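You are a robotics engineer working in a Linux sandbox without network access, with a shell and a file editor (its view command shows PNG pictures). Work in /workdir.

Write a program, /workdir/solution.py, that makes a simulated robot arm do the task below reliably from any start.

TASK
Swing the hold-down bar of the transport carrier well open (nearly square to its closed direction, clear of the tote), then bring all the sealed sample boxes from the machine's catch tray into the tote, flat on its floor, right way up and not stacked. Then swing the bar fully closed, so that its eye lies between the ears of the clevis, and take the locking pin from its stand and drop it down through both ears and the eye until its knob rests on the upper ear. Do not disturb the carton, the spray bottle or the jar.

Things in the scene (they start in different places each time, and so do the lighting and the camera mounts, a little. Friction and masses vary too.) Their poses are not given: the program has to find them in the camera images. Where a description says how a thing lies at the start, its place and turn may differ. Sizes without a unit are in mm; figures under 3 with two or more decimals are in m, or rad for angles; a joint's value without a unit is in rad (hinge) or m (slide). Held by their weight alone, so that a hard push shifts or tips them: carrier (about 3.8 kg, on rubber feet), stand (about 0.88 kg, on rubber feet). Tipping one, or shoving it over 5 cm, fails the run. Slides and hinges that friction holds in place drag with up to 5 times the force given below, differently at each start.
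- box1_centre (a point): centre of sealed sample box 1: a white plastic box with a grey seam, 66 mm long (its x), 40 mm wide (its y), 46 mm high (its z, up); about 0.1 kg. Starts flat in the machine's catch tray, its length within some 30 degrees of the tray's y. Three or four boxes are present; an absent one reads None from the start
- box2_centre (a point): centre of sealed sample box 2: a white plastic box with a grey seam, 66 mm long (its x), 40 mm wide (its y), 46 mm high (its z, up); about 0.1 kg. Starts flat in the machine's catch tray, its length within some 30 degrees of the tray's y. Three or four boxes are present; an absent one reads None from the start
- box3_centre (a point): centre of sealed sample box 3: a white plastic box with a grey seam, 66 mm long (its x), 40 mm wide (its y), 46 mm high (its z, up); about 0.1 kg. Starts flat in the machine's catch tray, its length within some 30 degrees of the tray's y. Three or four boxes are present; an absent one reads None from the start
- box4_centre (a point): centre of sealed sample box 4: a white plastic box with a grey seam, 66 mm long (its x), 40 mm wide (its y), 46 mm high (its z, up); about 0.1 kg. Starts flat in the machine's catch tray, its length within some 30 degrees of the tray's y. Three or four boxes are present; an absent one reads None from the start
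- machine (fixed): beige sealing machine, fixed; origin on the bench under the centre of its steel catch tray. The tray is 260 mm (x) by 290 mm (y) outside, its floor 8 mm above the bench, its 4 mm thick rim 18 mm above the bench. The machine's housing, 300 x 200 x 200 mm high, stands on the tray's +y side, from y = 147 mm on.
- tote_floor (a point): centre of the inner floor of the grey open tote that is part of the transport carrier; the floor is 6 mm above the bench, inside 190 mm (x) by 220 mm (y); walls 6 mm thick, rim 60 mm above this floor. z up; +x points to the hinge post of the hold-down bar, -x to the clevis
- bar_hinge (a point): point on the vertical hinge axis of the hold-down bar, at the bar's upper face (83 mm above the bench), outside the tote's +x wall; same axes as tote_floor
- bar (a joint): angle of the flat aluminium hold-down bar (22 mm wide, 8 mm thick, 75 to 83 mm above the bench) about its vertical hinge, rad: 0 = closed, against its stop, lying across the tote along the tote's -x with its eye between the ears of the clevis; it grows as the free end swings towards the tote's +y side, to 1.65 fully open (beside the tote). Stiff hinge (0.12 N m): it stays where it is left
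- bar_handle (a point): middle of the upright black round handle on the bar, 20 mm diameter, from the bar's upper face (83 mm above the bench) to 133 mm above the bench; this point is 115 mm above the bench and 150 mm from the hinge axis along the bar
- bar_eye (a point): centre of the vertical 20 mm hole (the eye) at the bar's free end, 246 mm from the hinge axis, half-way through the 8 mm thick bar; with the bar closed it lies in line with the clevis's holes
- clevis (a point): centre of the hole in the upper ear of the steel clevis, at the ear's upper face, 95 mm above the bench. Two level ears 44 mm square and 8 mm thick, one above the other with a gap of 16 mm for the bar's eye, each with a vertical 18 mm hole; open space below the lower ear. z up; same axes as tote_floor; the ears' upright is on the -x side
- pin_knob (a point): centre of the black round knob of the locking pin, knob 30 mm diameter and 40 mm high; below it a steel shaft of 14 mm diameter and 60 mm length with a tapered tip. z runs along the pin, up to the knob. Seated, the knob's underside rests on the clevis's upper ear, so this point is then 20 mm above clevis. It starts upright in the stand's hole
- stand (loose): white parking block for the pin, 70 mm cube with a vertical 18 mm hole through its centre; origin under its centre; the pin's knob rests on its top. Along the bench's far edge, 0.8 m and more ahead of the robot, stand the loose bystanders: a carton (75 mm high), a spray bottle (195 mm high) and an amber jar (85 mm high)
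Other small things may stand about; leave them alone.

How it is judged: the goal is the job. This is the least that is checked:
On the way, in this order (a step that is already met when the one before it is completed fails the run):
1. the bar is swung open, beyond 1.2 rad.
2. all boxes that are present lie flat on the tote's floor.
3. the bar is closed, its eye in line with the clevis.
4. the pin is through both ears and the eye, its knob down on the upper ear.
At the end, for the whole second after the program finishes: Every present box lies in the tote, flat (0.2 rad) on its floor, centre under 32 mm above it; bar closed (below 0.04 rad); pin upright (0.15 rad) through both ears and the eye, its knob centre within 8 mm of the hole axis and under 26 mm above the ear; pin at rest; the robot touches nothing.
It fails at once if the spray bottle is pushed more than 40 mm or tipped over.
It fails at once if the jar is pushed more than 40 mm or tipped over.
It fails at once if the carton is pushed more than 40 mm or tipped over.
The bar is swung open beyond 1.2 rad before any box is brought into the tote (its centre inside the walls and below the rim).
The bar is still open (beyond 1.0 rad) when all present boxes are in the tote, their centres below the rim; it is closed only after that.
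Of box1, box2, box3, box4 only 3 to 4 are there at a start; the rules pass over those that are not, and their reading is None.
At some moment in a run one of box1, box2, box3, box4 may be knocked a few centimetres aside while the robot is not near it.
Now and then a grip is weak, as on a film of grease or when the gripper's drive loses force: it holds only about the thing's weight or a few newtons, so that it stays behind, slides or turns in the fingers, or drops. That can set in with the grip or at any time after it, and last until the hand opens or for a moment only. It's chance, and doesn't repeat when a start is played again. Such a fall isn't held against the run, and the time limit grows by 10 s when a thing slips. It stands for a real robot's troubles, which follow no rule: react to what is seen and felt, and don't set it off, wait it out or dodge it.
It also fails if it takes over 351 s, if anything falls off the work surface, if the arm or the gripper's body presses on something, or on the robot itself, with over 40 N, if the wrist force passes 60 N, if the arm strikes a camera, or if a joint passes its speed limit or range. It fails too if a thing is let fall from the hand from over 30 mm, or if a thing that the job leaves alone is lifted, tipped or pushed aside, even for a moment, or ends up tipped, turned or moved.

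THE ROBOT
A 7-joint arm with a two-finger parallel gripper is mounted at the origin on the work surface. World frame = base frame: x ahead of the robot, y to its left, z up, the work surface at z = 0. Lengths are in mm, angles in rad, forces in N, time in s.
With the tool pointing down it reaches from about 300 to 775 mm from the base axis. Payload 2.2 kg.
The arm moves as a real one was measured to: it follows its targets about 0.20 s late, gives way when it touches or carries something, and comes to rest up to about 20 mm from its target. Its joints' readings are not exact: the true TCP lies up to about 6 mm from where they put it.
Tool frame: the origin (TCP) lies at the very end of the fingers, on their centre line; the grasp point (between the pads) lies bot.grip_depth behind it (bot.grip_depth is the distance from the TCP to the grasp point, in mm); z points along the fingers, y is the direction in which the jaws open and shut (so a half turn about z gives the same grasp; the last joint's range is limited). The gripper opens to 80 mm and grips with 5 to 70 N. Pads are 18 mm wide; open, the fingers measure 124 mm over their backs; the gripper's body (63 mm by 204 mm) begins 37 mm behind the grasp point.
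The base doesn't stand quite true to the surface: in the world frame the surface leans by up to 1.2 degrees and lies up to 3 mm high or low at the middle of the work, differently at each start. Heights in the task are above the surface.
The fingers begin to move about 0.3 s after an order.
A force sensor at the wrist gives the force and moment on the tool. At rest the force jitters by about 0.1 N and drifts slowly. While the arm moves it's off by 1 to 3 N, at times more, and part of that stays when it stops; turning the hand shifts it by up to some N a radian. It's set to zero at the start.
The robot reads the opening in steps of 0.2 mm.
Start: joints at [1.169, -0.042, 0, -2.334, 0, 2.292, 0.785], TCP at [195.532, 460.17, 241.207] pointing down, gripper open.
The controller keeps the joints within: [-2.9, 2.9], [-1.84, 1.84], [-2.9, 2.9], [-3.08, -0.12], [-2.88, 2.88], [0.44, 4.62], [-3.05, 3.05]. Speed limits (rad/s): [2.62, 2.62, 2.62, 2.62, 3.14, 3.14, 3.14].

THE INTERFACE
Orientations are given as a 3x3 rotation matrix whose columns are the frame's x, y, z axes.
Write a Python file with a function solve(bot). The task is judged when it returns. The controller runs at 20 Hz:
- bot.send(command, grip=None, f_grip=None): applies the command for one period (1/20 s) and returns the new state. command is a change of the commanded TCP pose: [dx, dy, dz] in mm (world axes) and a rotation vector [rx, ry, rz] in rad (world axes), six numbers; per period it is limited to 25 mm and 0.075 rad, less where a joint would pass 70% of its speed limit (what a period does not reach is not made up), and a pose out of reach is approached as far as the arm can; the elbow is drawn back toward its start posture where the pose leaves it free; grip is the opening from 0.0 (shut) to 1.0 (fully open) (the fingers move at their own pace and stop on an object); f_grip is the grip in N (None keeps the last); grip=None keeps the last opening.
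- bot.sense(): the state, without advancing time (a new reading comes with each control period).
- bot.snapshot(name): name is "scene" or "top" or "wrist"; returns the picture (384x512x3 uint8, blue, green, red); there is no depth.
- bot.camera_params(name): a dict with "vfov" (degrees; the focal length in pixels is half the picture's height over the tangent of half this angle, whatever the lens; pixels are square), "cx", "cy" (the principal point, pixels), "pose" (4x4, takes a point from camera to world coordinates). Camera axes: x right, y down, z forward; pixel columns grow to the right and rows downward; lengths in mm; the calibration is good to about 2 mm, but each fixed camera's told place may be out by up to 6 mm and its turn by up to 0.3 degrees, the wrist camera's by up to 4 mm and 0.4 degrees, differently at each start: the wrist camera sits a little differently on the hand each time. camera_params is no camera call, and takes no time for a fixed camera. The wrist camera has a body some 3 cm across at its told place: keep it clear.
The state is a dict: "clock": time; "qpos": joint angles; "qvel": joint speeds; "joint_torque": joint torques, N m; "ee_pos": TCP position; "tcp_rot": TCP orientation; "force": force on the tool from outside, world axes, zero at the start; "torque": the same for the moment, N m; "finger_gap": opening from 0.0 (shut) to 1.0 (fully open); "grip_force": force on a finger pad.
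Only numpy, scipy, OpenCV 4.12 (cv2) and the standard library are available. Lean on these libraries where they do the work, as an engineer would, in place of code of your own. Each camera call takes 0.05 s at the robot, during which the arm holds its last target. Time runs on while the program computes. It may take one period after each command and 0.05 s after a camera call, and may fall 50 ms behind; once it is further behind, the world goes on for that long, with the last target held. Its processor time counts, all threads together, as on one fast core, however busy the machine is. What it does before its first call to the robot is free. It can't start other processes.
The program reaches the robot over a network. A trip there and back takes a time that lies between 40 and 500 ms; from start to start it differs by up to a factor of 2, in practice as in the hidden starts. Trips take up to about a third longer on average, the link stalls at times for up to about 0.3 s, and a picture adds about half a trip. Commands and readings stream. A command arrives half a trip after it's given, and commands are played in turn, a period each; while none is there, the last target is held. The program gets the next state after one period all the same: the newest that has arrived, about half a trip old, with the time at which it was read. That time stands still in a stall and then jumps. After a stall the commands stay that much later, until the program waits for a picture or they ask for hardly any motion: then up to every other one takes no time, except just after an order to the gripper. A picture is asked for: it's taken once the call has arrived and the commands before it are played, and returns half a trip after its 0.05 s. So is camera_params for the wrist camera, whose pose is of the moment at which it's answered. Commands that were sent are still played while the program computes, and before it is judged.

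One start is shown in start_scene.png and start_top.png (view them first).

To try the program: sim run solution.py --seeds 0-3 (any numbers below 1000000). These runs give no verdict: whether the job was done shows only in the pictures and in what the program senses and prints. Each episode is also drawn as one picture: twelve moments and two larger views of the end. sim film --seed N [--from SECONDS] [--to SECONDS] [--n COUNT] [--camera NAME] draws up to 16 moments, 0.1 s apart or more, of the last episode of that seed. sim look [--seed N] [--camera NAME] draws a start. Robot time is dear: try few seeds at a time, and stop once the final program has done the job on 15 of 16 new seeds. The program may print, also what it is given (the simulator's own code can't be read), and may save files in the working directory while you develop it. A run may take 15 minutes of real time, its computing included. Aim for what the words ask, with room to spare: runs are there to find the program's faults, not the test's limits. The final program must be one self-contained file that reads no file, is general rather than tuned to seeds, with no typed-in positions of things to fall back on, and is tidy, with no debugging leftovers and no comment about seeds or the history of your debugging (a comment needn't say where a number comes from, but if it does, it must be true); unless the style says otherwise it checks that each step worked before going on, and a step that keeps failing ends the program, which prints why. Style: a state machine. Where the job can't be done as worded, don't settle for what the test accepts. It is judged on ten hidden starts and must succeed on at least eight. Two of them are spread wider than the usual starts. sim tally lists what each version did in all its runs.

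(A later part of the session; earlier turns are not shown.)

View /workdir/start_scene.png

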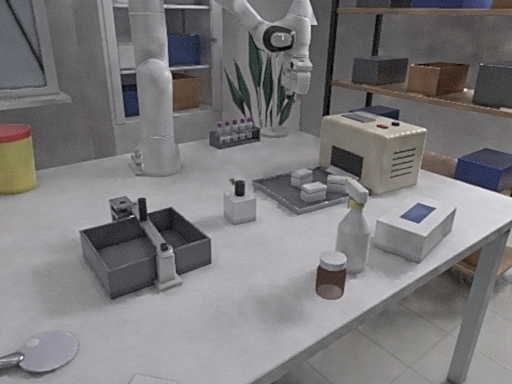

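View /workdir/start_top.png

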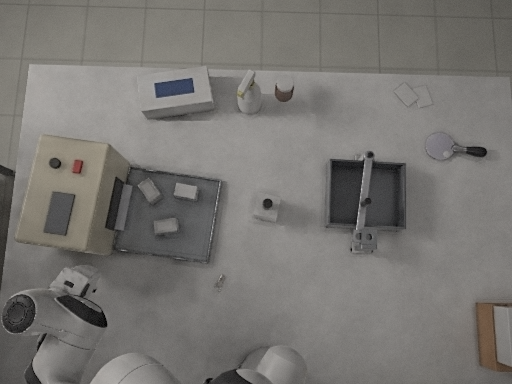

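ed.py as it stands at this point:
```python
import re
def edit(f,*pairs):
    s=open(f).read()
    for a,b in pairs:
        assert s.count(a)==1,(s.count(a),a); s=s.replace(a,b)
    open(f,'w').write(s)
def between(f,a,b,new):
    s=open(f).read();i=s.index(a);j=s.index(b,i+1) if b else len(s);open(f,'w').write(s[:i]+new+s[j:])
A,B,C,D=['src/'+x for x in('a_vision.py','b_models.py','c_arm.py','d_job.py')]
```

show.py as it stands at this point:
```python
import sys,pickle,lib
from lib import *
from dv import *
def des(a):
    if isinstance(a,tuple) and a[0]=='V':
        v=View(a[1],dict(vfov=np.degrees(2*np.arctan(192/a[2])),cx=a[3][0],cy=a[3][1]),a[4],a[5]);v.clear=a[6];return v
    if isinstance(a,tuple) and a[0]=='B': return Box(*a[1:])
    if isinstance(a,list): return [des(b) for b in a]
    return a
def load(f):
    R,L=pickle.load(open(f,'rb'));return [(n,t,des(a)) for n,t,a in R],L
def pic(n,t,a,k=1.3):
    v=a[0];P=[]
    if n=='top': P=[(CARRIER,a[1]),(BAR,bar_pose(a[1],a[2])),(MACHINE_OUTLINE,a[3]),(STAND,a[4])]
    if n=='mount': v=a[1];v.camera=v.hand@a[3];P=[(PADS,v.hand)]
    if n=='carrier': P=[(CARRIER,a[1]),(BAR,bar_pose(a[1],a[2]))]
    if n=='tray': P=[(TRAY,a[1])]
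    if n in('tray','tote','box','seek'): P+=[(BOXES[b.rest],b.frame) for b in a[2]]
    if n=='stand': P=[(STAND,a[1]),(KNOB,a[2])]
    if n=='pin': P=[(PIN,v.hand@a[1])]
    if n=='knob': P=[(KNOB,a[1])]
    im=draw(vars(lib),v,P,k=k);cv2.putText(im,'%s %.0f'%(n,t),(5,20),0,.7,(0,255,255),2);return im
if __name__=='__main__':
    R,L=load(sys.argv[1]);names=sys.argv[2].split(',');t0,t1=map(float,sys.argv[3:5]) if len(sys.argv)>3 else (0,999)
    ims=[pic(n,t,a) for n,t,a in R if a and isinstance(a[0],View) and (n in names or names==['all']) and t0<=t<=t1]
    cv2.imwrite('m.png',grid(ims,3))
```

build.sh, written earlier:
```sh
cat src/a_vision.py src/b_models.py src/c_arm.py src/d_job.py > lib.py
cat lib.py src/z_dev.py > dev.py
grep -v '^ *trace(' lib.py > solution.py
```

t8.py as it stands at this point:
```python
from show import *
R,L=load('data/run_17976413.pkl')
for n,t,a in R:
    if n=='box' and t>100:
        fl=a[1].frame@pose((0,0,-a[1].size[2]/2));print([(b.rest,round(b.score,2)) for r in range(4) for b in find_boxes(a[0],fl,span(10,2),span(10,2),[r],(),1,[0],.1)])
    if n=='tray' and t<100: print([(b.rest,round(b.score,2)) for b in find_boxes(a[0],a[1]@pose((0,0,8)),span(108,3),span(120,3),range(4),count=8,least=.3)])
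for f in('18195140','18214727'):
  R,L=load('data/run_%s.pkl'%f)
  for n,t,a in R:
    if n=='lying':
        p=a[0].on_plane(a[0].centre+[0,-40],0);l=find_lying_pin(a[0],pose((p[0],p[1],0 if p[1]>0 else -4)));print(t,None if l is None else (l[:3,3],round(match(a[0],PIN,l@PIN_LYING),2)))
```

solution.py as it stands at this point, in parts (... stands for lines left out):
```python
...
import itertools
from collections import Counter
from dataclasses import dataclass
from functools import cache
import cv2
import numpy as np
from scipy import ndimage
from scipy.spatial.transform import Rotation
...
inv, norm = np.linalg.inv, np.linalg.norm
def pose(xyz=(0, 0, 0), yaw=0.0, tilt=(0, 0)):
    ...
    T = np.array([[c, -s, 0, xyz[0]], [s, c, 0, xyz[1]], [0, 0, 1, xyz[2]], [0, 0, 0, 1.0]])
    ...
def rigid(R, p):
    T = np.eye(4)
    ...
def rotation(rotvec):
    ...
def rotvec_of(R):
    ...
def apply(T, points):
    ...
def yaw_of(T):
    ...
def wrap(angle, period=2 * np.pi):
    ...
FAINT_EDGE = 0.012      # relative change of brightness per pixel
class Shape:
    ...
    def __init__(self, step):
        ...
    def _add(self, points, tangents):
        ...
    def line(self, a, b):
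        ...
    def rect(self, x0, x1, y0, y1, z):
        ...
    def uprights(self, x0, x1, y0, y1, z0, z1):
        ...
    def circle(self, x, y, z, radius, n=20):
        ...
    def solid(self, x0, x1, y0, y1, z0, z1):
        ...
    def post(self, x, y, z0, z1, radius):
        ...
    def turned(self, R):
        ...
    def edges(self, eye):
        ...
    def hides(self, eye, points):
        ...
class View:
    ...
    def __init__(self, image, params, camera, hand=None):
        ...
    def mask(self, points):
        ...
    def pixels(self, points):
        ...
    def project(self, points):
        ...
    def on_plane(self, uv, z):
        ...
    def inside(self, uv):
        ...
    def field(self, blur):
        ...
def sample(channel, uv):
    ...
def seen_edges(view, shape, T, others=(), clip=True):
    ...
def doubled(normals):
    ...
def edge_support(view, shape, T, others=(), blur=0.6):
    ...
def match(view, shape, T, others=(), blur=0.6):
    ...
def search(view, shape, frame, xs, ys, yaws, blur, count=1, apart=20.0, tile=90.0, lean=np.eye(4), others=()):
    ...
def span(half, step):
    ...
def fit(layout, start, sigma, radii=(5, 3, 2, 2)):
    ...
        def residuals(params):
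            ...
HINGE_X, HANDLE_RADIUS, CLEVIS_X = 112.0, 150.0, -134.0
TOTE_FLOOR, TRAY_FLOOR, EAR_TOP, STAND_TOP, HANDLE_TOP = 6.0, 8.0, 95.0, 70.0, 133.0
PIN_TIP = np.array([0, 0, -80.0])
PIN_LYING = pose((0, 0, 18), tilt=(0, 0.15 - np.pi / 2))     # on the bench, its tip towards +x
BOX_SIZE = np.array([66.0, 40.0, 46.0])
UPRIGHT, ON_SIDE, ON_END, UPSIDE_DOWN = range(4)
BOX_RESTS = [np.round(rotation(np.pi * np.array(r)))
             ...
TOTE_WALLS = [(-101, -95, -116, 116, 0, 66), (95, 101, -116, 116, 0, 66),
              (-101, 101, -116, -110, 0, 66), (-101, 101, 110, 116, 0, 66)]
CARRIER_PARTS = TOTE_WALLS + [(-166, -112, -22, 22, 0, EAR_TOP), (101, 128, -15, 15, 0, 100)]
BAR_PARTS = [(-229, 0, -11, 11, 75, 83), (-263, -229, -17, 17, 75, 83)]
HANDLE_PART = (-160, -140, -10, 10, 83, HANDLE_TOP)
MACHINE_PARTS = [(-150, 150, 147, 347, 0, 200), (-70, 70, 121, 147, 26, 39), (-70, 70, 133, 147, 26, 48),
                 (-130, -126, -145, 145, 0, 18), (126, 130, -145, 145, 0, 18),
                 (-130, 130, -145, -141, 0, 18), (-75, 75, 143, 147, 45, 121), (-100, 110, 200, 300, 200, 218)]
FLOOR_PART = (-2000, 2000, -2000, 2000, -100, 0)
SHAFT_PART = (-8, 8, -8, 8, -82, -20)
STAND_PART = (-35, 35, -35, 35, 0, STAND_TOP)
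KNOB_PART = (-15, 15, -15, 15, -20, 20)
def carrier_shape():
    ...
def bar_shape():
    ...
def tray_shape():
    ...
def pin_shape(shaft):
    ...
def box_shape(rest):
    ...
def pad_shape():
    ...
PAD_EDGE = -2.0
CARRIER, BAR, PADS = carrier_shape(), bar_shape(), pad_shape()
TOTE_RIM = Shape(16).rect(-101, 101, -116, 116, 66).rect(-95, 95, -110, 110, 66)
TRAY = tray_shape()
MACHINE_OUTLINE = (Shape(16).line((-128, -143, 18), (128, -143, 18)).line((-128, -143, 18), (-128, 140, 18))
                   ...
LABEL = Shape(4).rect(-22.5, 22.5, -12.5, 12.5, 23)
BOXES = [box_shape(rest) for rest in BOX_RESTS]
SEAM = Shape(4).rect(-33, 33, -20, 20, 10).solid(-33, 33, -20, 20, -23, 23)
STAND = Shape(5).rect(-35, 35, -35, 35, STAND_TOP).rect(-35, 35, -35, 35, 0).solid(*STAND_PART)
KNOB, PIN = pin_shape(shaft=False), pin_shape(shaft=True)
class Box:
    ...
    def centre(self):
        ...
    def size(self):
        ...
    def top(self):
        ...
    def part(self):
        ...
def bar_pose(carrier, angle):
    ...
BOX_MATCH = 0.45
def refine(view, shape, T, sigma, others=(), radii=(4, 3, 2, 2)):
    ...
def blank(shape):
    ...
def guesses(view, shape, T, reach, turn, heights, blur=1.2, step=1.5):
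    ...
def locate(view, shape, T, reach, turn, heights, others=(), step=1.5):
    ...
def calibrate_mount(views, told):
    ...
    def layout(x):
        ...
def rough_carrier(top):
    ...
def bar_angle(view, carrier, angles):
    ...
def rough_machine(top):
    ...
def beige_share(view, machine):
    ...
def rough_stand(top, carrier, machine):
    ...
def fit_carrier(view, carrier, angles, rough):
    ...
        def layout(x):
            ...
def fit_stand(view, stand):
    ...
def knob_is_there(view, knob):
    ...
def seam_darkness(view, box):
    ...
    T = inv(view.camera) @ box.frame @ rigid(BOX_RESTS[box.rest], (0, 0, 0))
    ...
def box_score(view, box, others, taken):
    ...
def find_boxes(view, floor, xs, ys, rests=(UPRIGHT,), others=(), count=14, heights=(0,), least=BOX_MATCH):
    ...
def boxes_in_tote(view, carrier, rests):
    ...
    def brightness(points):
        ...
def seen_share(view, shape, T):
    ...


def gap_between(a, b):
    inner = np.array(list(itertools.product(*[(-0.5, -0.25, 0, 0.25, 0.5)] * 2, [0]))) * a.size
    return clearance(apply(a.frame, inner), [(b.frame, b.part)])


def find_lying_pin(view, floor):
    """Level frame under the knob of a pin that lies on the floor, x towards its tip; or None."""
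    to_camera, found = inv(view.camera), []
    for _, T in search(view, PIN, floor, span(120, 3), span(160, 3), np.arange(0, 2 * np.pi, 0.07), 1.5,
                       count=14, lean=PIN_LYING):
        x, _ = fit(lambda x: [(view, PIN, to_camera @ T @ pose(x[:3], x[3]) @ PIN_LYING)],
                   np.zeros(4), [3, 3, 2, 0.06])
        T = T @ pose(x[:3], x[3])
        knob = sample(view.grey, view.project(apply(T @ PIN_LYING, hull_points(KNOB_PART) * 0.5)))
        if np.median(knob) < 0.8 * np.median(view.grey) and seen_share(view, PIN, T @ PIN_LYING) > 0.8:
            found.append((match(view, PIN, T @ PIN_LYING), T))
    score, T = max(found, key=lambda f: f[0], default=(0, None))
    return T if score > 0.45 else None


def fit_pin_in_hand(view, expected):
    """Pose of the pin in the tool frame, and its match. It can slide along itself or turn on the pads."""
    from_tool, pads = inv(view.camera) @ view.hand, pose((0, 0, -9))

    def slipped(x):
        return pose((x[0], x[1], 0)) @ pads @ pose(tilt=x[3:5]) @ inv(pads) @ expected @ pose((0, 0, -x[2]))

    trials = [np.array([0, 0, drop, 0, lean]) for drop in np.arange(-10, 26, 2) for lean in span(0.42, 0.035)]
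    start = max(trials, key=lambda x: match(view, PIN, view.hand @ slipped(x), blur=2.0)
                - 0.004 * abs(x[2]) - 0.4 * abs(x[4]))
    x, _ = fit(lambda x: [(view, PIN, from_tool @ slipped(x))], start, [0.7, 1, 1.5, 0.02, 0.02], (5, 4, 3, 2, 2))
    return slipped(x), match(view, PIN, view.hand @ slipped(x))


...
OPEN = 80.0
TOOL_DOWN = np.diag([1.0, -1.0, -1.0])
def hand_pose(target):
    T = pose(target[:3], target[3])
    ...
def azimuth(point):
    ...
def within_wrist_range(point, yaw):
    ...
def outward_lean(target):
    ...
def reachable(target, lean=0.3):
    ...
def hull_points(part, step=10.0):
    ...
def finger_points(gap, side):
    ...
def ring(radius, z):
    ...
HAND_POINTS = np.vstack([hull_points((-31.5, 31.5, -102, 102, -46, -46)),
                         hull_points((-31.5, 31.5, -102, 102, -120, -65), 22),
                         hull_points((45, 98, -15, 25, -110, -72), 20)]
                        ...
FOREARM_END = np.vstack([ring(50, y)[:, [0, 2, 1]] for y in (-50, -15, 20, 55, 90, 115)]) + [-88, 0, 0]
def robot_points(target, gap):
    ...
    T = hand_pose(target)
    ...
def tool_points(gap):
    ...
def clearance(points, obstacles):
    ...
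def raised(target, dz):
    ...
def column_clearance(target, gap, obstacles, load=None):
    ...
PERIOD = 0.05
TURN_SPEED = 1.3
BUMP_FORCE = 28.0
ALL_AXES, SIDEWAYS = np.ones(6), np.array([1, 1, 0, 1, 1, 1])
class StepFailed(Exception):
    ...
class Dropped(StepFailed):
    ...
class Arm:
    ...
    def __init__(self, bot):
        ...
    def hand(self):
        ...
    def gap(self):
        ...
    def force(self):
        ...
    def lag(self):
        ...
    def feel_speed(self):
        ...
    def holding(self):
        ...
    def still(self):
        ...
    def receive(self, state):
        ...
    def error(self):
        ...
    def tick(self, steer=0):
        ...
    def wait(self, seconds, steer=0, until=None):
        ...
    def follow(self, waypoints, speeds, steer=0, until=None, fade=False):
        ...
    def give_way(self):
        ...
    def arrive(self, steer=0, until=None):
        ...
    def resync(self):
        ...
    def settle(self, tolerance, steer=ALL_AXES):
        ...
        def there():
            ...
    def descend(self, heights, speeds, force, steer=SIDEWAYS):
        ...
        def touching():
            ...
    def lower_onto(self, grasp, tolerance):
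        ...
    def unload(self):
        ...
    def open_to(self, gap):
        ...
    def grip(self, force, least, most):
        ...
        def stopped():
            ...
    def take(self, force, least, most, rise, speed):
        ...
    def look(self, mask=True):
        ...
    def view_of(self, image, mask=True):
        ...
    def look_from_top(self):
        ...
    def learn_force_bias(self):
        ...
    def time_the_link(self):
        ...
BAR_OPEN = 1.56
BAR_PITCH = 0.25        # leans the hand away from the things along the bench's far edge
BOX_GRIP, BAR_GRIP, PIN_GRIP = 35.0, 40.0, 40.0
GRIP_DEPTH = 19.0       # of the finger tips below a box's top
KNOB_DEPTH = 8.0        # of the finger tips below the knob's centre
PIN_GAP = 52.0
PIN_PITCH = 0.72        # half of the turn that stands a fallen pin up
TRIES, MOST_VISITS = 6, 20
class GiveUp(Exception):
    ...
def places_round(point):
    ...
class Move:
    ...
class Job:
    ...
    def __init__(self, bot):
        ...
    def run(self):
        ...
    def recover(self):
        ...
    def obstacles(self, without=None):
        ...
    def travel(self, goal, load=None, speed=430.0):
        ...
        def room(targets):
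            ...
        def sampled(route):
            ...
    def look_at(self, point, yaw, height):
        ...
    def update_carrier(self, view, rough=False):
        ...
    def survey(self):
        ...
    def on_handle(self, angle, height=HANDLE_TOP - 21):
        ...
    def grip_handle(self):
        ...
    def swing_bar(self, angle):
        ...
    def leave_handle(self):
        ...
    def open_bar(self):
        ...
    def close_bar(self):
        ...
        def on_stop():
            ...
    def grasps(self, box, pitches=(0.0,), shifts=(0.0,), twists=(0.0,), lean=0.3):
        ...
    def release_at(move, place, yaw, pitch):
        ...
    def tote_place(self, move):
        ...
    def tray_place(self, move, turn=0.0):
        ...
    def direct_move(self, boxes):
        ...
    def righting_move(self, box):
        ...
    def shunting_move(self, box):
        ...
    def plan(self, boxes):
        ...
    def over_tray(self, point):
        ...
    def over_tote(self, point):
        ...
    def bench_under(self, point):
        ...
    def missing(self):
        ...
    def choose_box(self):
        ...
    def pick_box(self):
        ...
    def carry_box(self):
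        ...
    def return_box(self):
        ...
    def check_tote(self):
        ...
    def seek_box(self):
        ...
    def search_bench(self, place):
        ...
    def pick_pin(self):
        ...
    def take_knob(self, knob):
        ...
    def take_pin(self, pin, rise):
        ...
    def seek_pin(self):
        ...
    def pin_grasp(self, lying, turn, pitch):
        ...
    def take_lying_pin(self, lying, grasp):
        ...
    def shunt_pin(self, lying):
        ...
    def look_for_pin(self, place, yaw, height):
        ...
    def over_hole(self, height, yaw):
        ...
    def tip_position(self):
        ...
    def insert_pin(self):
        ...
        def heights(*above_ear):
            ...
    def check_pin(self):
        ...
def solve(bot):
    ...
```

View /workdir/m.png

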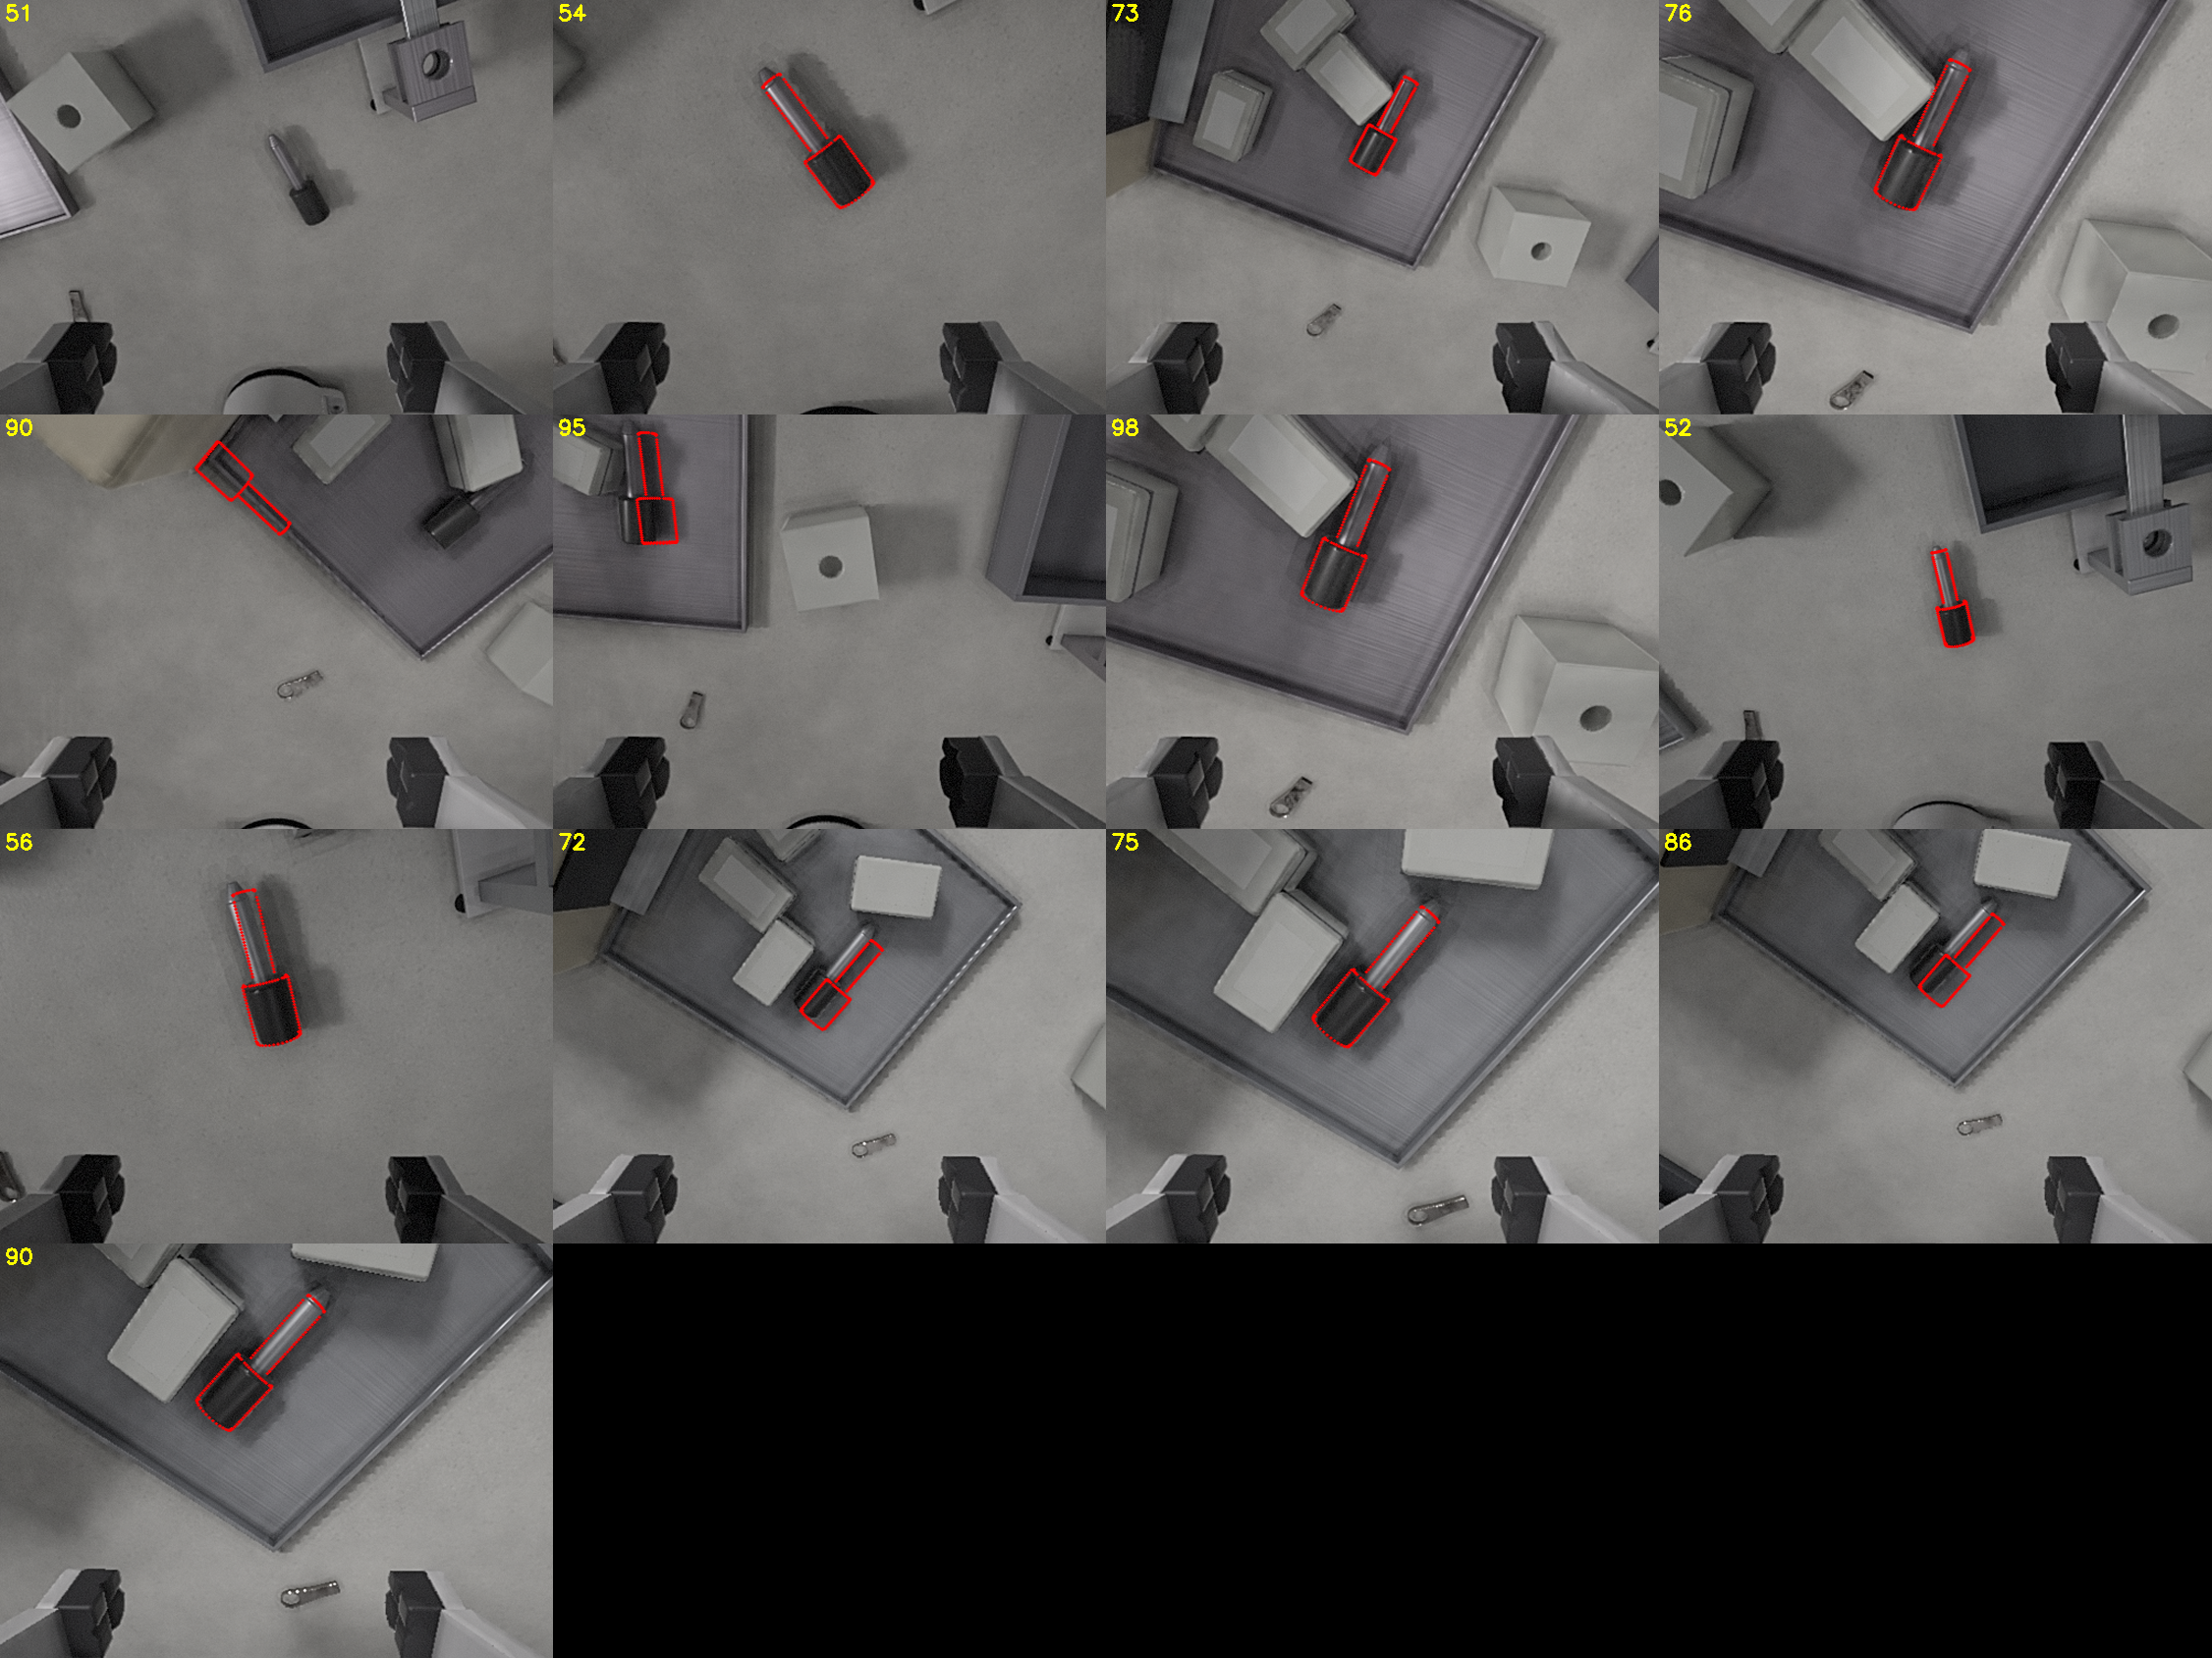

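```bash
cd /workdir && cat > e10.py <<'E'
from ed import *
s=open(B).read();i=s.index('def find_lying_pin');j=s.index('def fit_pin_in_hand')
open(B,'w').write(s[:i]+'''def find_lying_pin(view, floor):
    """Level frame under the knob of a pin that lies on the floor, x towards its tip; or None."""
    knob, shaft = hull_points(KNOB_PART) * 0.6, np.outer(np.arange(-70, -28, 3), [0, 0, 1])

    def evidence(T):
        """Its edges, and its shaft being lighter than its knob, which its shadow's is not."""
        black, steel = (sample(view.grey, view.project(apply(T @ PIN_LYING, part))).mean() for part in (knob, shaft))
        return match(view, PIN, T @ PIN_LYING, blur=0.9) + 0.3 * min(1.1, np.log((steel + 3) / (black + 3)))

    found = [T for _, T in search(view, PIN, floor, span(120, 3), span(160, 3), np.arange(0, 2 * np.pi, 0.07), 1.5,
                                  count=40, apart=7, lean=PIN_LYING) if seen_share(view, PIN, T @ PIN_LYING) > 0.8]
    fits = [search(view, PIN, T @ pose((0, 0, z)), span(5, 1), span(5, 1), span(0.1, 0.025), 0.9, lean=PIN_LYING)[0][1]
            for T in sorted(found, key=evidence)[-4:] for z in span(4, 4)]
    best = max(fits, key=evidence, default=None)
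    return best if best is not None and evidence(best) > 0.6 else None


'''+s[j:])
E
python e10.py; sh build.sh; cat > t11.py <<'E'
from show import *
import time
ims=[]
def ev(view,T):
    knob, shaft = hull_points(KNOB_PART) * 0.6, np.outer(np.arange(-70, -28, 3), [0, 0, 1])
    black, steel = (sample(view.grey, view.project(apply(T @ PIN_LYING, part))).mean() for part in (knob, shaft))
    return match(view, PIN, T @ PIN_LYING, blur=0.9),np.log((steel + 3) / (black + 3))
for f in('18195140','18214727','17493127'):
  R,L=load('data/run_%s.pkl'%f)
  for n,t,a in R:
    if (n=='lying' and t not in(78.9417,81.85,85.025)) or (f=='17493127' and n in('tray','tote','stand')):
        t0=time.time();p=a[0].on_plane(a[0].centre+[0,-40],0);l=find_lying_pin(a[0],pose((p[0],p[1],0 if p[1]>0 else -4)))
        print(n,round(t),round(time.time()-t0,1),None if l is None else (l[:3,3],np.round(ev(a[0],l),2)))
        im=draw(vars(lib),a[0],[] if l is None else [(PIN,l@PIN_LYING)],k=1.1);cv2.putText(im,'%.0f'%t,(5,20),0,.7,(0,255,255),2);ims.append(im)
cv2.imwrite('m.png',grid(ims[:16],4))
E
python t11.py
```

```text
lying 51 2.4 (array([ 273.875, -170.247,   -4.   ]), array([0.49, 0.96]))
lying 54 2.2 (array([ 269.245, -167.174,   -8.   ]), array([0.5 , 0.87]))
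lying 73 2.2 (array([479.246, 144.689,  -4.   ]), array([0.49, 0.38]))
lying 76 2.4 None
lying 90 2.3 None
lying 95 2.6 None
lying 98 2.4 None
lying 52 2.4 (array([ 299.412, -137.18 ,   -8.   ]), array([0.49, 1.09]))
lying 56 2.4 (array([ 299.271, -132.791,   -8.   ]), array([0.49, 1.01]))
lying 72 2.5 (array([362.991, 318.811,   4.   ]), array([0.57, 1.06]))
lying 75 2.1 (array([358.11 , 317.322,  -4.   ]), array([0.57, 0.99]))
lying 86 2.0 (array([360.725, 315.757,   0.   ]), array([0.51, 1.06]))
lying 90 2.2 (array([358.032, 317.452,  -4.   ]), array([0.52, 1.03]))
tray 25 2.3 None
tote 43 2.8 None
tray 47 2.9 None
tote 65 2.5 None
tray 69 2.2 None
tote 93 2.4 None
tray 97 2.7 None
tote 121 2.6 None
stand 140 2.0 None
stand 151 2.6 None
stand 162 2.6 None
stand 174 2.6 None
```

```bash
cd /workdir && cat > e11.py <<'E'
from ed import *
s=open(B).read();i=s.index('    knob, shaft = hull_points(KNOB_PART) * 0.6');j=s.index('    found = [T for _, T in search(view, PIN')
open(B,'w').write(s[:i]+'''    knob, shaft = hull_points(KNOB_PART) * 0.6, np.outer(np.arange(-70, -28, 3), [0, 0, 1])
    halo = np.array([(0, y, z) for y in (-21, 21) for z in span(15, 5)] + [(0, y, 30) for y in span(15, 5)])

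    def evidence(T):
        """Its edges, and its knob being darker than its shaft and than what lies round it."""
        black, steel, ground = (np.log(3 + sample(view.grey, view.project(apply(T @ PIN_LYING, part)))).mean()
                                for part in (knob, shaft, halo))
        return match(view, PIN, T @ PIN_LYING, blur=0.9) + 0.2 * min(1, steel - black) + 0.3 * min(1, ground - black)

'''+s[j:])
E
python e11.py; sh build.sh; sed -i 's/return best if best is not None and evidence(best) > 0.6 else None/print(round(evidence(best),2),end=" ");return best/' lib.py; python t11.py | cut -c1-100
```

```text
0.98 lying 51 2.4 (array([ 273.875, -170.247,   -4.   ]), array([0.49, 0.96]))
0.96 lying 54 2.6 (array([ 269.245, -167.174,   -8.   ]), array([0.5 , 0.87]))
0.69 lying 73 2.9 (array([481.697, 146.1  ,   4.   ]), array([0.48, 0.36]))
0.66 lying 76 2.9 (array([478.203, 147.566,  -4.   ]), array([0.49, 0.31]))
0.61 lying 90 2.9 (array([402.721, 335.837,  -4.   ]), array([0.43, 0.27]))
0.79 lying 95 2.9 (array([481.753, 132.189,   0.   ]), array([0.46, 0.29]))
0.66 lying 98 2.7 (array([475.437, 141.011,   0.   ]), array([0.48, 0.36]))
0.99 lying 52 2.7 (array([ 299.412, -137.18 ,   -8.   ]), array([0.49, 1.09]))
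0.99 lying 56 2.4 (array([ 299.271, -132.791,   -8.   ]), array([0.49, 1.01]))
0.93 lying 72 2.4 (array([362.991, 318.811,   4.   ]), array([0.57, 1.06]))
0.9 lying 75 2.6 (array([359.268, 320.264,   0.   ]), array([0.56, 1.02]))
0.88 lying 86 2.6 (array([360.725, 315.757,   0.   ]), array([0.51, 1.06]))
0.88 lying 90 2.5 (array([359.083, 318.397,   0.   ]), array([0.52, 1.04]))
0.63 tray 25 2.6 (array([402.347, 470.067,   4.   ]), array([0.38, 0.59]))
0.65 tote 43 2.4 (array([ 693.78 , -283.334,    0.   ]), array([0.42, 0.39]))
0.58 tray 47 2.4 (array([600.668, 473.196,   4.   ]), array([0.34, 0.4 ]))
0.71 tote 65 2.4 (array([ 536.166, -258.401,    0.   ]), array([0.34, 0.53]))
0.58 tray 69 2.4 (array([600.736, 473.173,   4.   ]), array([0.33, 0.41]))
0.69 tote 93 2.5 (array([ 533.003, -260.02 ,   -8.   ]), array([0.34, 0.52]))
0.61 tray 97 2.5 (array([403.093, 469.025,   4.   ]), array([0.39, 0.6 ]))
0.69 tote 121 2.4 (array([ 536.539, -257.509,    0.   ]), array([0.33, 0.52]))
0.57 stand 140 2.3 (array([393.727, 185.264,   0.   ]), array([0.41, 0.01]))
0.62 stand 151 2.5 (array([446.529,  79.748,   4.   ]), array([0.26, 0.64]))
0.62 stand 162 2.4 (array([446.198,  79.105,   0.   ]), array([0.28, 0.63]))
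0.61 stand 174 2.2 (array([445.711,  78.16 ,   0.   ]), array([0.27, 0.63]))
```

```bash
cd /workdir && cat > e12.py <<'E'
from ed import *
edit(B,("return match(view, PIN, T @ PIN_LYING, blur=0.9) + 0.2 * min(1, steel - black) + 0.3 * min(1, ground - black)","return match(view, PIN, T @ PIN_LYING, blur=0.9) + 0.12 * min(1, steel - black) + 0.15 * min(1, ground - black)"),("evidence(best) > 0.6 else","evidence(best) > 0.57 else"))
E
python e12.py; sh build.sh; python t11.py | cut -c1-100; cat lib.py src/x_boxes.py src/z_dev.py > devb.py; cat lib.py src/x_pin.py src/z_dev.py > devp.py; sim run devb.py --seeds 10 > out.txt; grep -v ' carrier \| s  [cp]' out.txt | cut -c1-220
```

```text
lying 51 2.8 (array([ 275.856, -169.968,    0.   ]), array([0.5 , 0.91]))
lying 54 2.7 (array([ 269.245, -167.174,   -8.   ]), array([0.5 , 0.87]))
lying 73 2.4 (array([481.697, 146.1  ,   4.   ]), array([0.48, 0.36]))
lying 76 2.5 (array([478.203, 147.566,  -4.   ]), array([0.49, 0.31]))
lying 90 2.7 None
lying 95 2.7 (array([478.976, 125.806,   0.   ]), array([0.57, 0.11]))
lying 98 2.7 (array([475.437, 141.011,   0.   ]), array([0.48, 0.36]))
lying 52 2.9 (array([ 299.412, -137.18 ,   -8.   ]), array([0.49, 1.09]))
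lying 56 2.5 (array([ 299.271, -132.791,   -8.   ]), array([0.49, 1.01]))
lying 72 2.6 (array([362.991, 318.811,   4.   ]), array([0.57, 1.06]))
lying 75 2.3 (array([358.11 , 317.322,  -4.   ]), array([0.57, 0.99]))
lying 86 2.5 (array([360.725, 315.757,   0.   ]), array([0.51, 1.06]))
lying 90 2.6 (array([359.083, 318.397,   0.   ]), array([0.52, 1.04]))
tray 25 2.7 None
tote 43 2.8 None
tray 47 2.8 None
tote 65 2.5 None
tray 69 2.4 None
tote 93 2.5 None
tray 97 2.4 None
tote 121 2.5 None
stand 140 2.8 None
stand 151 2.4 None
stand 162 2.3 None
stand 174 2.5 None
seed 10: ran (357.18 s, 33.28 s of it while the program computed)
  peaks (forces smoothed over 0.04 s; joint_speed as a share of its limit): {'wrist_N': 9.03, 'joint_speed': 0.45}
  printed:
       0.1 s  survey
          .1.7 top [ 566.6 -156.8   -3.1] y0.102 | 0.300 | [527.8 329.9   4.3] y0.051 | [449.1  84.5   0. ] y0.500
          .6.5 mount [ 77.6   7.5 -92.3] y1.571 | [ 81.6   9.4 -92.5] y1.571
       6.5 s  open_bar
          .21.4 tray [539.3 324.6   4.1] y0.062 | B0[587.  280.9  35.1] y1.37 s0.98 B0[497.4 255.2  35. ] y1.88 s0.88 B0[515.  370.4  35. ] y1.25 s0.86
          .21.4 plan [497.41 255.22  39.03  -1.26   0.  ] | [ 623.9  -197.61   34.44    0.12    0.  ] | 40.000 | True | 12.950
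    TEST lay over 66.0
          .24.3 box B0[587.  280.9  35.1] y1.37 s0.98 | B0[583.4 279.3  34.7] y-1.78 s0.82
          .37.5 set down True | 2.827 | [-1.66 -0.92  5.25] | [  0.22  -0.65 -13.77  -0.01  -0.01  -0.  ] | 65.396
          .44.5 tray [539.  325.7   1.2] y0.065 | B0[496.  254.9  32.3] y1.87 s0.89 B0[514.1 370.6  32.3] y1.23 s0.82 B0[612.9 289.7  32.1] y0.87 s0.65
          .44.5 plan [612.93 289.74  36.12   0.87   0.  ] | [ 623.9  -197.61   34.44    0.12    0.  ] | 40.000 | True | 13.353
    TEST lay over 40.0
          .49.0 box B0[496.  254.9  32.3] y1.87 s0.89 | B0[491.2 256.6  32.7] y1.89 s0.80
          .64.5 set down True | 4.466 | [-1.   -1.15  4.35] | [  0.1    1.62 -15.21   0.01   0.    -0.  ] | 39.523
          .70.2 tray [539.2 326.    1.3] y0.066 | B0[513.8 371.   32.3] y1.24 s0.93 B1[619.3 284.6  29.4] y0.87 s0.85 B2[556.2 235.8  42.2] y-1.55 s0.69
          .70.2 plan [511.06 363.    36.31   1.24   0.  ] | [ 615.56 -198.64   34.44    0.12    0.  ] | 40.000 | True | 2.799
          .74.1 box B0[513.8 371.   32.3] y1.24 s0.93 | B0[512.2 370.8  34.3] y1.24 s0.77
          .86.6 set down True | -3.027 | [-0.91  0.94  4.27] | [-1.58  0.53 -7.97  0.    0.    0.  ] | 39.523
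          .89.7 tote [ 571.  -160.7    0.6] y0.113 | B0[ 627.2 -201.1   29. ] y0.14 s0.95
          .93.5 tray [539.8 325.2   1. ] y0.065 | B1[619.9 283.8  29.1] y0.87 s0.85 B2[556.8 235.1  41.9] y-1.55 s0.68
          .93.5 plan [619.92 283.79  30.13   0.87   0.  ] | [605.03 324.48  30.     0.85   0.  ] | 46.000 | False | 10.000
          .97.3 box B1[619.9 283.8  29.1] y0.87 s0.85 | B1[615.5 284.2  29.4] y0.88 s0.76
              the grip is weak: gripping again
          .108.8 set down True | 0.792 | [-1.54 -0.66  4.93] | [ -0.73  -0.56 -11.09  -0.     0.     0.  ] | 45.431
          .112.0 tray [539.  325.8   0.8] y0.064 | B1[611.3 323.6  29. ] y0.85 s0.86 B2[555.8 235.4  41.7] y-1.55 s0.68
          .112.0 plan [611.28 323.65  29.96   0.85   0.  ] | [604.14 324.96  29.8    0.85   0.  ] | 46.000 | False | 10.000
          .115.2 box B1[611.3 323.6  29. ] y0.85 s0.86 | B1[607.9 324.3  30.9] y0.85 s0.78
              the grip is weak: gripping again
          .125.9 set down True | 2.576 | [-1.01 -0.74  3.52] | [  5.47   3.51 -13.32   0.    -0.    -0.  ] | 45.431
          .129.1 tray [539.  325.7   0.9] y0.064 | B1[607.8 321.8  29.1] y0.85 s0.80 B2[556.  235.5  41.8] y-1.55 s0.69
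          .129.1 plan [607.83 321.84  30.07   0.85   0.  ] | [604.14 324.93  29.92   0.85   0.  ] | 46.000 | False | 10.000
          .132.6 box B1[607.8 321.8  29.1] y0.85 s0.80 | B1[604.  322.3  29.5] y0.85 s0.77
          .141.1 set down True | 0.515 | [-1.43 -0.82  4.21] | [  4.24   2.73 -11.51   0.     0.     0.  ] | 45.431
          .144.3 tray [538.9 325.7   1. ] y0.063 | B1[608.9 322.8  29.2] y0.84 s0.84 B2[556.  235.5  41.9] y-1.55 s0.69
          .144.3 plan [608.85 322.82  30.18   0.84   0.  ] | [604.05 324.85  30.03   0.85   0.  ] | 46.000 | False | 10.000
          .148.0 box B1[608.9 322.8  29.2] y0.84 s0.84 | B1[605.1 323.2  29.6] y0.85 s0.77
          .156.4 set down True | 0.336 | [-1.4  -1.11  5.31] | [  3.15   2.34 -11.34   0.     0.     0.  ] | 45.431
          .159.6 tray [538.9 325.7   1. ] y0.064 | B1[609.4 323.1  29.1] y0.85 s0.85 B2[555.9 235.5  41.8] y-1.56 s0.69
          .159.6 plan [609.43 323.09  30.11   0.85   0.  ] | [604.1  324.89  29.98   0.85   0.  ] | 46.000 | False | 10.000
          .163.1 box B1[609.4 323.1  29.1] y0.85 s0.85 | B1[605.6 323.3  29.5] y0.85 s0.77
          .171.5 set down True | 0.565 | [-0.96 -0.7   3.49] | [  6.04   3.85 -11.56   0.    -0.    -0.  ] | 45.431
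          .174.9 tray [538.9 325.7   1. ] y0.064 | B1[609.6 323.2  29.2] y0.84 s0.85 B2[556.  235.6  41.9] y-1.56 s0.66
          .174.9 plan [609.58 323.21  30.16   0.84   0.  ] | [604.1  324.9   30.01   0.85   0.  ] | 46.000 | False | 10.000
          .178.4 box B1[609.6 323.2  29.2] y0.84 s0.85 | B1[605.7 323.5  29.6] y0.85 s0.78
          .186.6 set down True | 0.867 | [-0.84 -1.25  3.68] | [  4.78   3.22 -11.81   0.    -0.    -0.  ] | 45.431
          .189.9 tray [538.9 325.7   1. ] y0.064 | B1[608.5 322.4  29.2] y0.85 s0.84 B2[555.9 235.4  41.9] y-1.56 s0.67
          .189.9 plan [608.53 322.35  30.16   0.85   0.  ] | [604.09 324.88  30.01   0.85   0.  ] | 46.000 | False | 10.000
          .193.4 box B1[608.5 322.4  29.2] y0.85 s0.84 | B1[605.1 323.2  31.2] y0.85 s0.79
          .201.8 set down True | 2.324 | [-1.62 -0.47  5.84] | [  3.65   2.58 -13.32   0.     0.    -0.  ] | 45.431
          .205.1 tray [538.9 325.7   0.9] y0.064 | B1[608.3 322.1  29.1] y0.85 s0.79 B2[556.  235.6  41.9] y-1.56 s0.68
          .205.1 plan [608.29 322.13  30.08   0.85   0.  ] | [604.12 324.91  29.94   0.85   0.  ] | 46.000 | False | 10.000
          .208.4 box B1[608.3 322.1  29.1] y0.85 s0.79 | B1[604.9 322.9  31.1] y0.85 s0.79
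          .216.7 set down True | 2.168 | [-1.16 -0.57  4.46] | [  5.64   3.57 -13.11   0.    -0.    -0.  ] | 45.431
          .220.0 tray [538.9 325.7   1. ] y0.064 | B1[607.8 322.1  29.1] y0.85 s0.80 B2[555.9 235.5  41.8] y-1.56 s0.69
          .220.0 plan [607.79 322.12  30.12   0.85   0.  ] | [604.05 324.9   29.97   0.85   0.  ] | 46.000 | False | 10.000
          .223.3 box B1[607.8 322.1  29.1] y0.85 s0.80 | B1[604.  322.5  29.5] y0.86 s0.77
          .231.8 set down True | 0.802 | [-1.45 -1.02  4.84] | [  4.71   2.85 -11.8    0.    -0.     0.  ] | 45.431
          .235.2 tray [539.  325.7   1. ] y0.064 | B1[609.5 323.3  29.2] y0.85 s0.85 B2[556.  235.5  41.9] y-1.55 s0.68
          .235.2 plan [609.54 323.31  30.19   0.85   0.  ] | [604.17 324.91  30.03   0.85   0.  ] | 46.000 | False | 10.000
          .239.1 box B1[609.5 323.3  29.2] y0.85 s0.85 | B1[605.7 323.6  29.6] y0.85 s0.77
          .247.3 set down True | 0.509 | [-0.99 -0.75  3.36] | [  4.83   3.35 -11.45   0.    -0.    -0.01] | 45.431
          .250.6 tray [538.8 325.7   1. ] y0.064 | B1[608.7 322.5  29.2] y0.86 s0.84 B2[555.9 235.5  41.9] y-1.55 s0.68
          .250.6 plan [608.73 322.52  30.2    0.86   0.  ] | [604.03 324.84  30.04   0.85   0.  ] | 46.000 | False | 10.000
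          .254.5 box B1[608.7 322.5  29.2] y0.86 s0.84 | B1[605.4 323.3  31.2] y0.85 s0.78
          .262.7 set down True | 2.528 | [-1.1  -0.49  4.11] | [  5.46   3.55 -13.27   0.    -0.     0.  ] | 45.431
          .266.0 tray [539.  325.8   0.9] y0.064 | B1[607.2 321.3  29.1] y0.84 s0.79 B2[556.1 235.5  41.8] y-1.56 s0.68
          .266.0 plan [607.19 321.28  30.07   0.84   0.  ] | [604.15 324.96  29.91   0.85   0.  ] | 46.000 | False | 10.000
          .269.1 box B1[607.2 321.3  29.1] y0.84 s0.79 | B1[603.5 321.9  29.5] y0.85 s0.77
          .277.5 set down True | 0.572 | [-1.07 -1.25  3.85] | [  5.09   3.3  -11.51   0.    -0.    -0.  ] | 45.431
          .280.8 tray [539.  325.8   0.9] y0.065 | B1[607.9 322.2  29. ] y0.85 s0.80 B2[556.  235.5  41.7] y-1.55 s0.69
          .280.8 plan [607.86 322.16  30.03   0.85   0.  ] | [604.19 324.99  29.87   0.85   0.  ] | 46.000 | False | 10.000
          .284.0 box B1[607.9 322.2  29. ] y0.85 s0.80 | B1[604.5 323.1  31. ] y0.85 s0.77
          .292.3 set down True | 2.535 | [-0.71 -1.03  4.25] | [  5.45   3.62 -13.28   0.    -0.    -0.  ] | 45.431
          .295.6 tray [539.  325.8   0.9] y0.065 | B1[607.2 321.6  29. ] y0.86 s0.79 B2[555.9 235.5  41.8] y-1.56 s0.68
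          .295.6 plan [607.2  321.6   30.02   0.86   0.  ] | [604.14 324.98  29.88   0.85   0.  ] | 46.000 | False | 10.000
          .298.9 box B1[607.2 321.6  29. ] y0.86 s0.79 | B1[603.9 322.4  31.1] y0.85 s0.76
          .307.6 set down True | 2.375 | [-1.09 -0.92  5.02] | [  5.05   3.21 -13.37   0.    -0.    -0.  ] | 45.431
          .310.9 tray [538.9 325.7   1. ] y0.063 | B1[608.  322.   29.2] y0.85 s0.80 B2[556.  235.5  41.9] y-1.55 s0.69
          .310.9 plan [607.98 322.01  30.2    0.85   0.  ] | [604.04 324.83  30.05   0.85   0.  ] | 46.000 | False | 10.000
          .314.3 box B1[608.  322.   29.2] y0.85 s0.80 | B1[604.6 322.9  31.2] y0.85 s0.78
          .322.9 set down True | 2.329 | [-0.77 -1.29  3.55] | [  7.47   4.51 -13.33   0.01  -0.01  -0.  ] | 45.431
          .326.4 tray [538.8 325.7   1.1] y0.063 | B1[608.3 322.3  29.3] y0.85 s0.79 B2[556.  235.6  42.1] y-1.56 s0.68
          .326.4 plan [608.28 322.3   30.29   0.85   0.  ] | [603.99 324.77  30.14   0.85   0.  ] | 46.000 | False | 10.000
          .330.6 box B1[608.3 322.3  29.3] y0.85 s0.79 | B1[604.5 322.8  29.7] y0.85 s0.78
          .339.4 set down True | 0.791 | [-1.45 -0.96  5.09] | [  5.17   3.02 -11.79   0.    -0.     0.  ] | 45.431
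          .343.0 tray [538.8 325.7   1.1] y0.063 | B1[612.6 325.   29.2] y0.84 s0.86 B2[556.  235.6  42. ] y-1.56 s0.67
          .343.0 plan [612.57 324.96  30.2    0.84   0.  ] | [603.98 324.81  30.05   0.85   0.  ] | 46.000 | False | 10.000
          .346.0 box B1[612.6 325.   29.2] y0.84 s0.86 | B1[608.8 325.3  29.6] y0.85 s0.77
          .354.4 set down True | 0.653 | [-1.59 -1.58  5.01] | [  2.85   2.17 -11.65   0.     0.    -0.  ] | 45.431
    Giving up: choose_box came round 20 times without the job getting done.
    saved data/run_19514804.pkl trips [0.1583, 0.14999999999999997, 0.15000000000000002]
seed 10 drawn, picture: /workdir/pics/film_13_10.png
1 run
```

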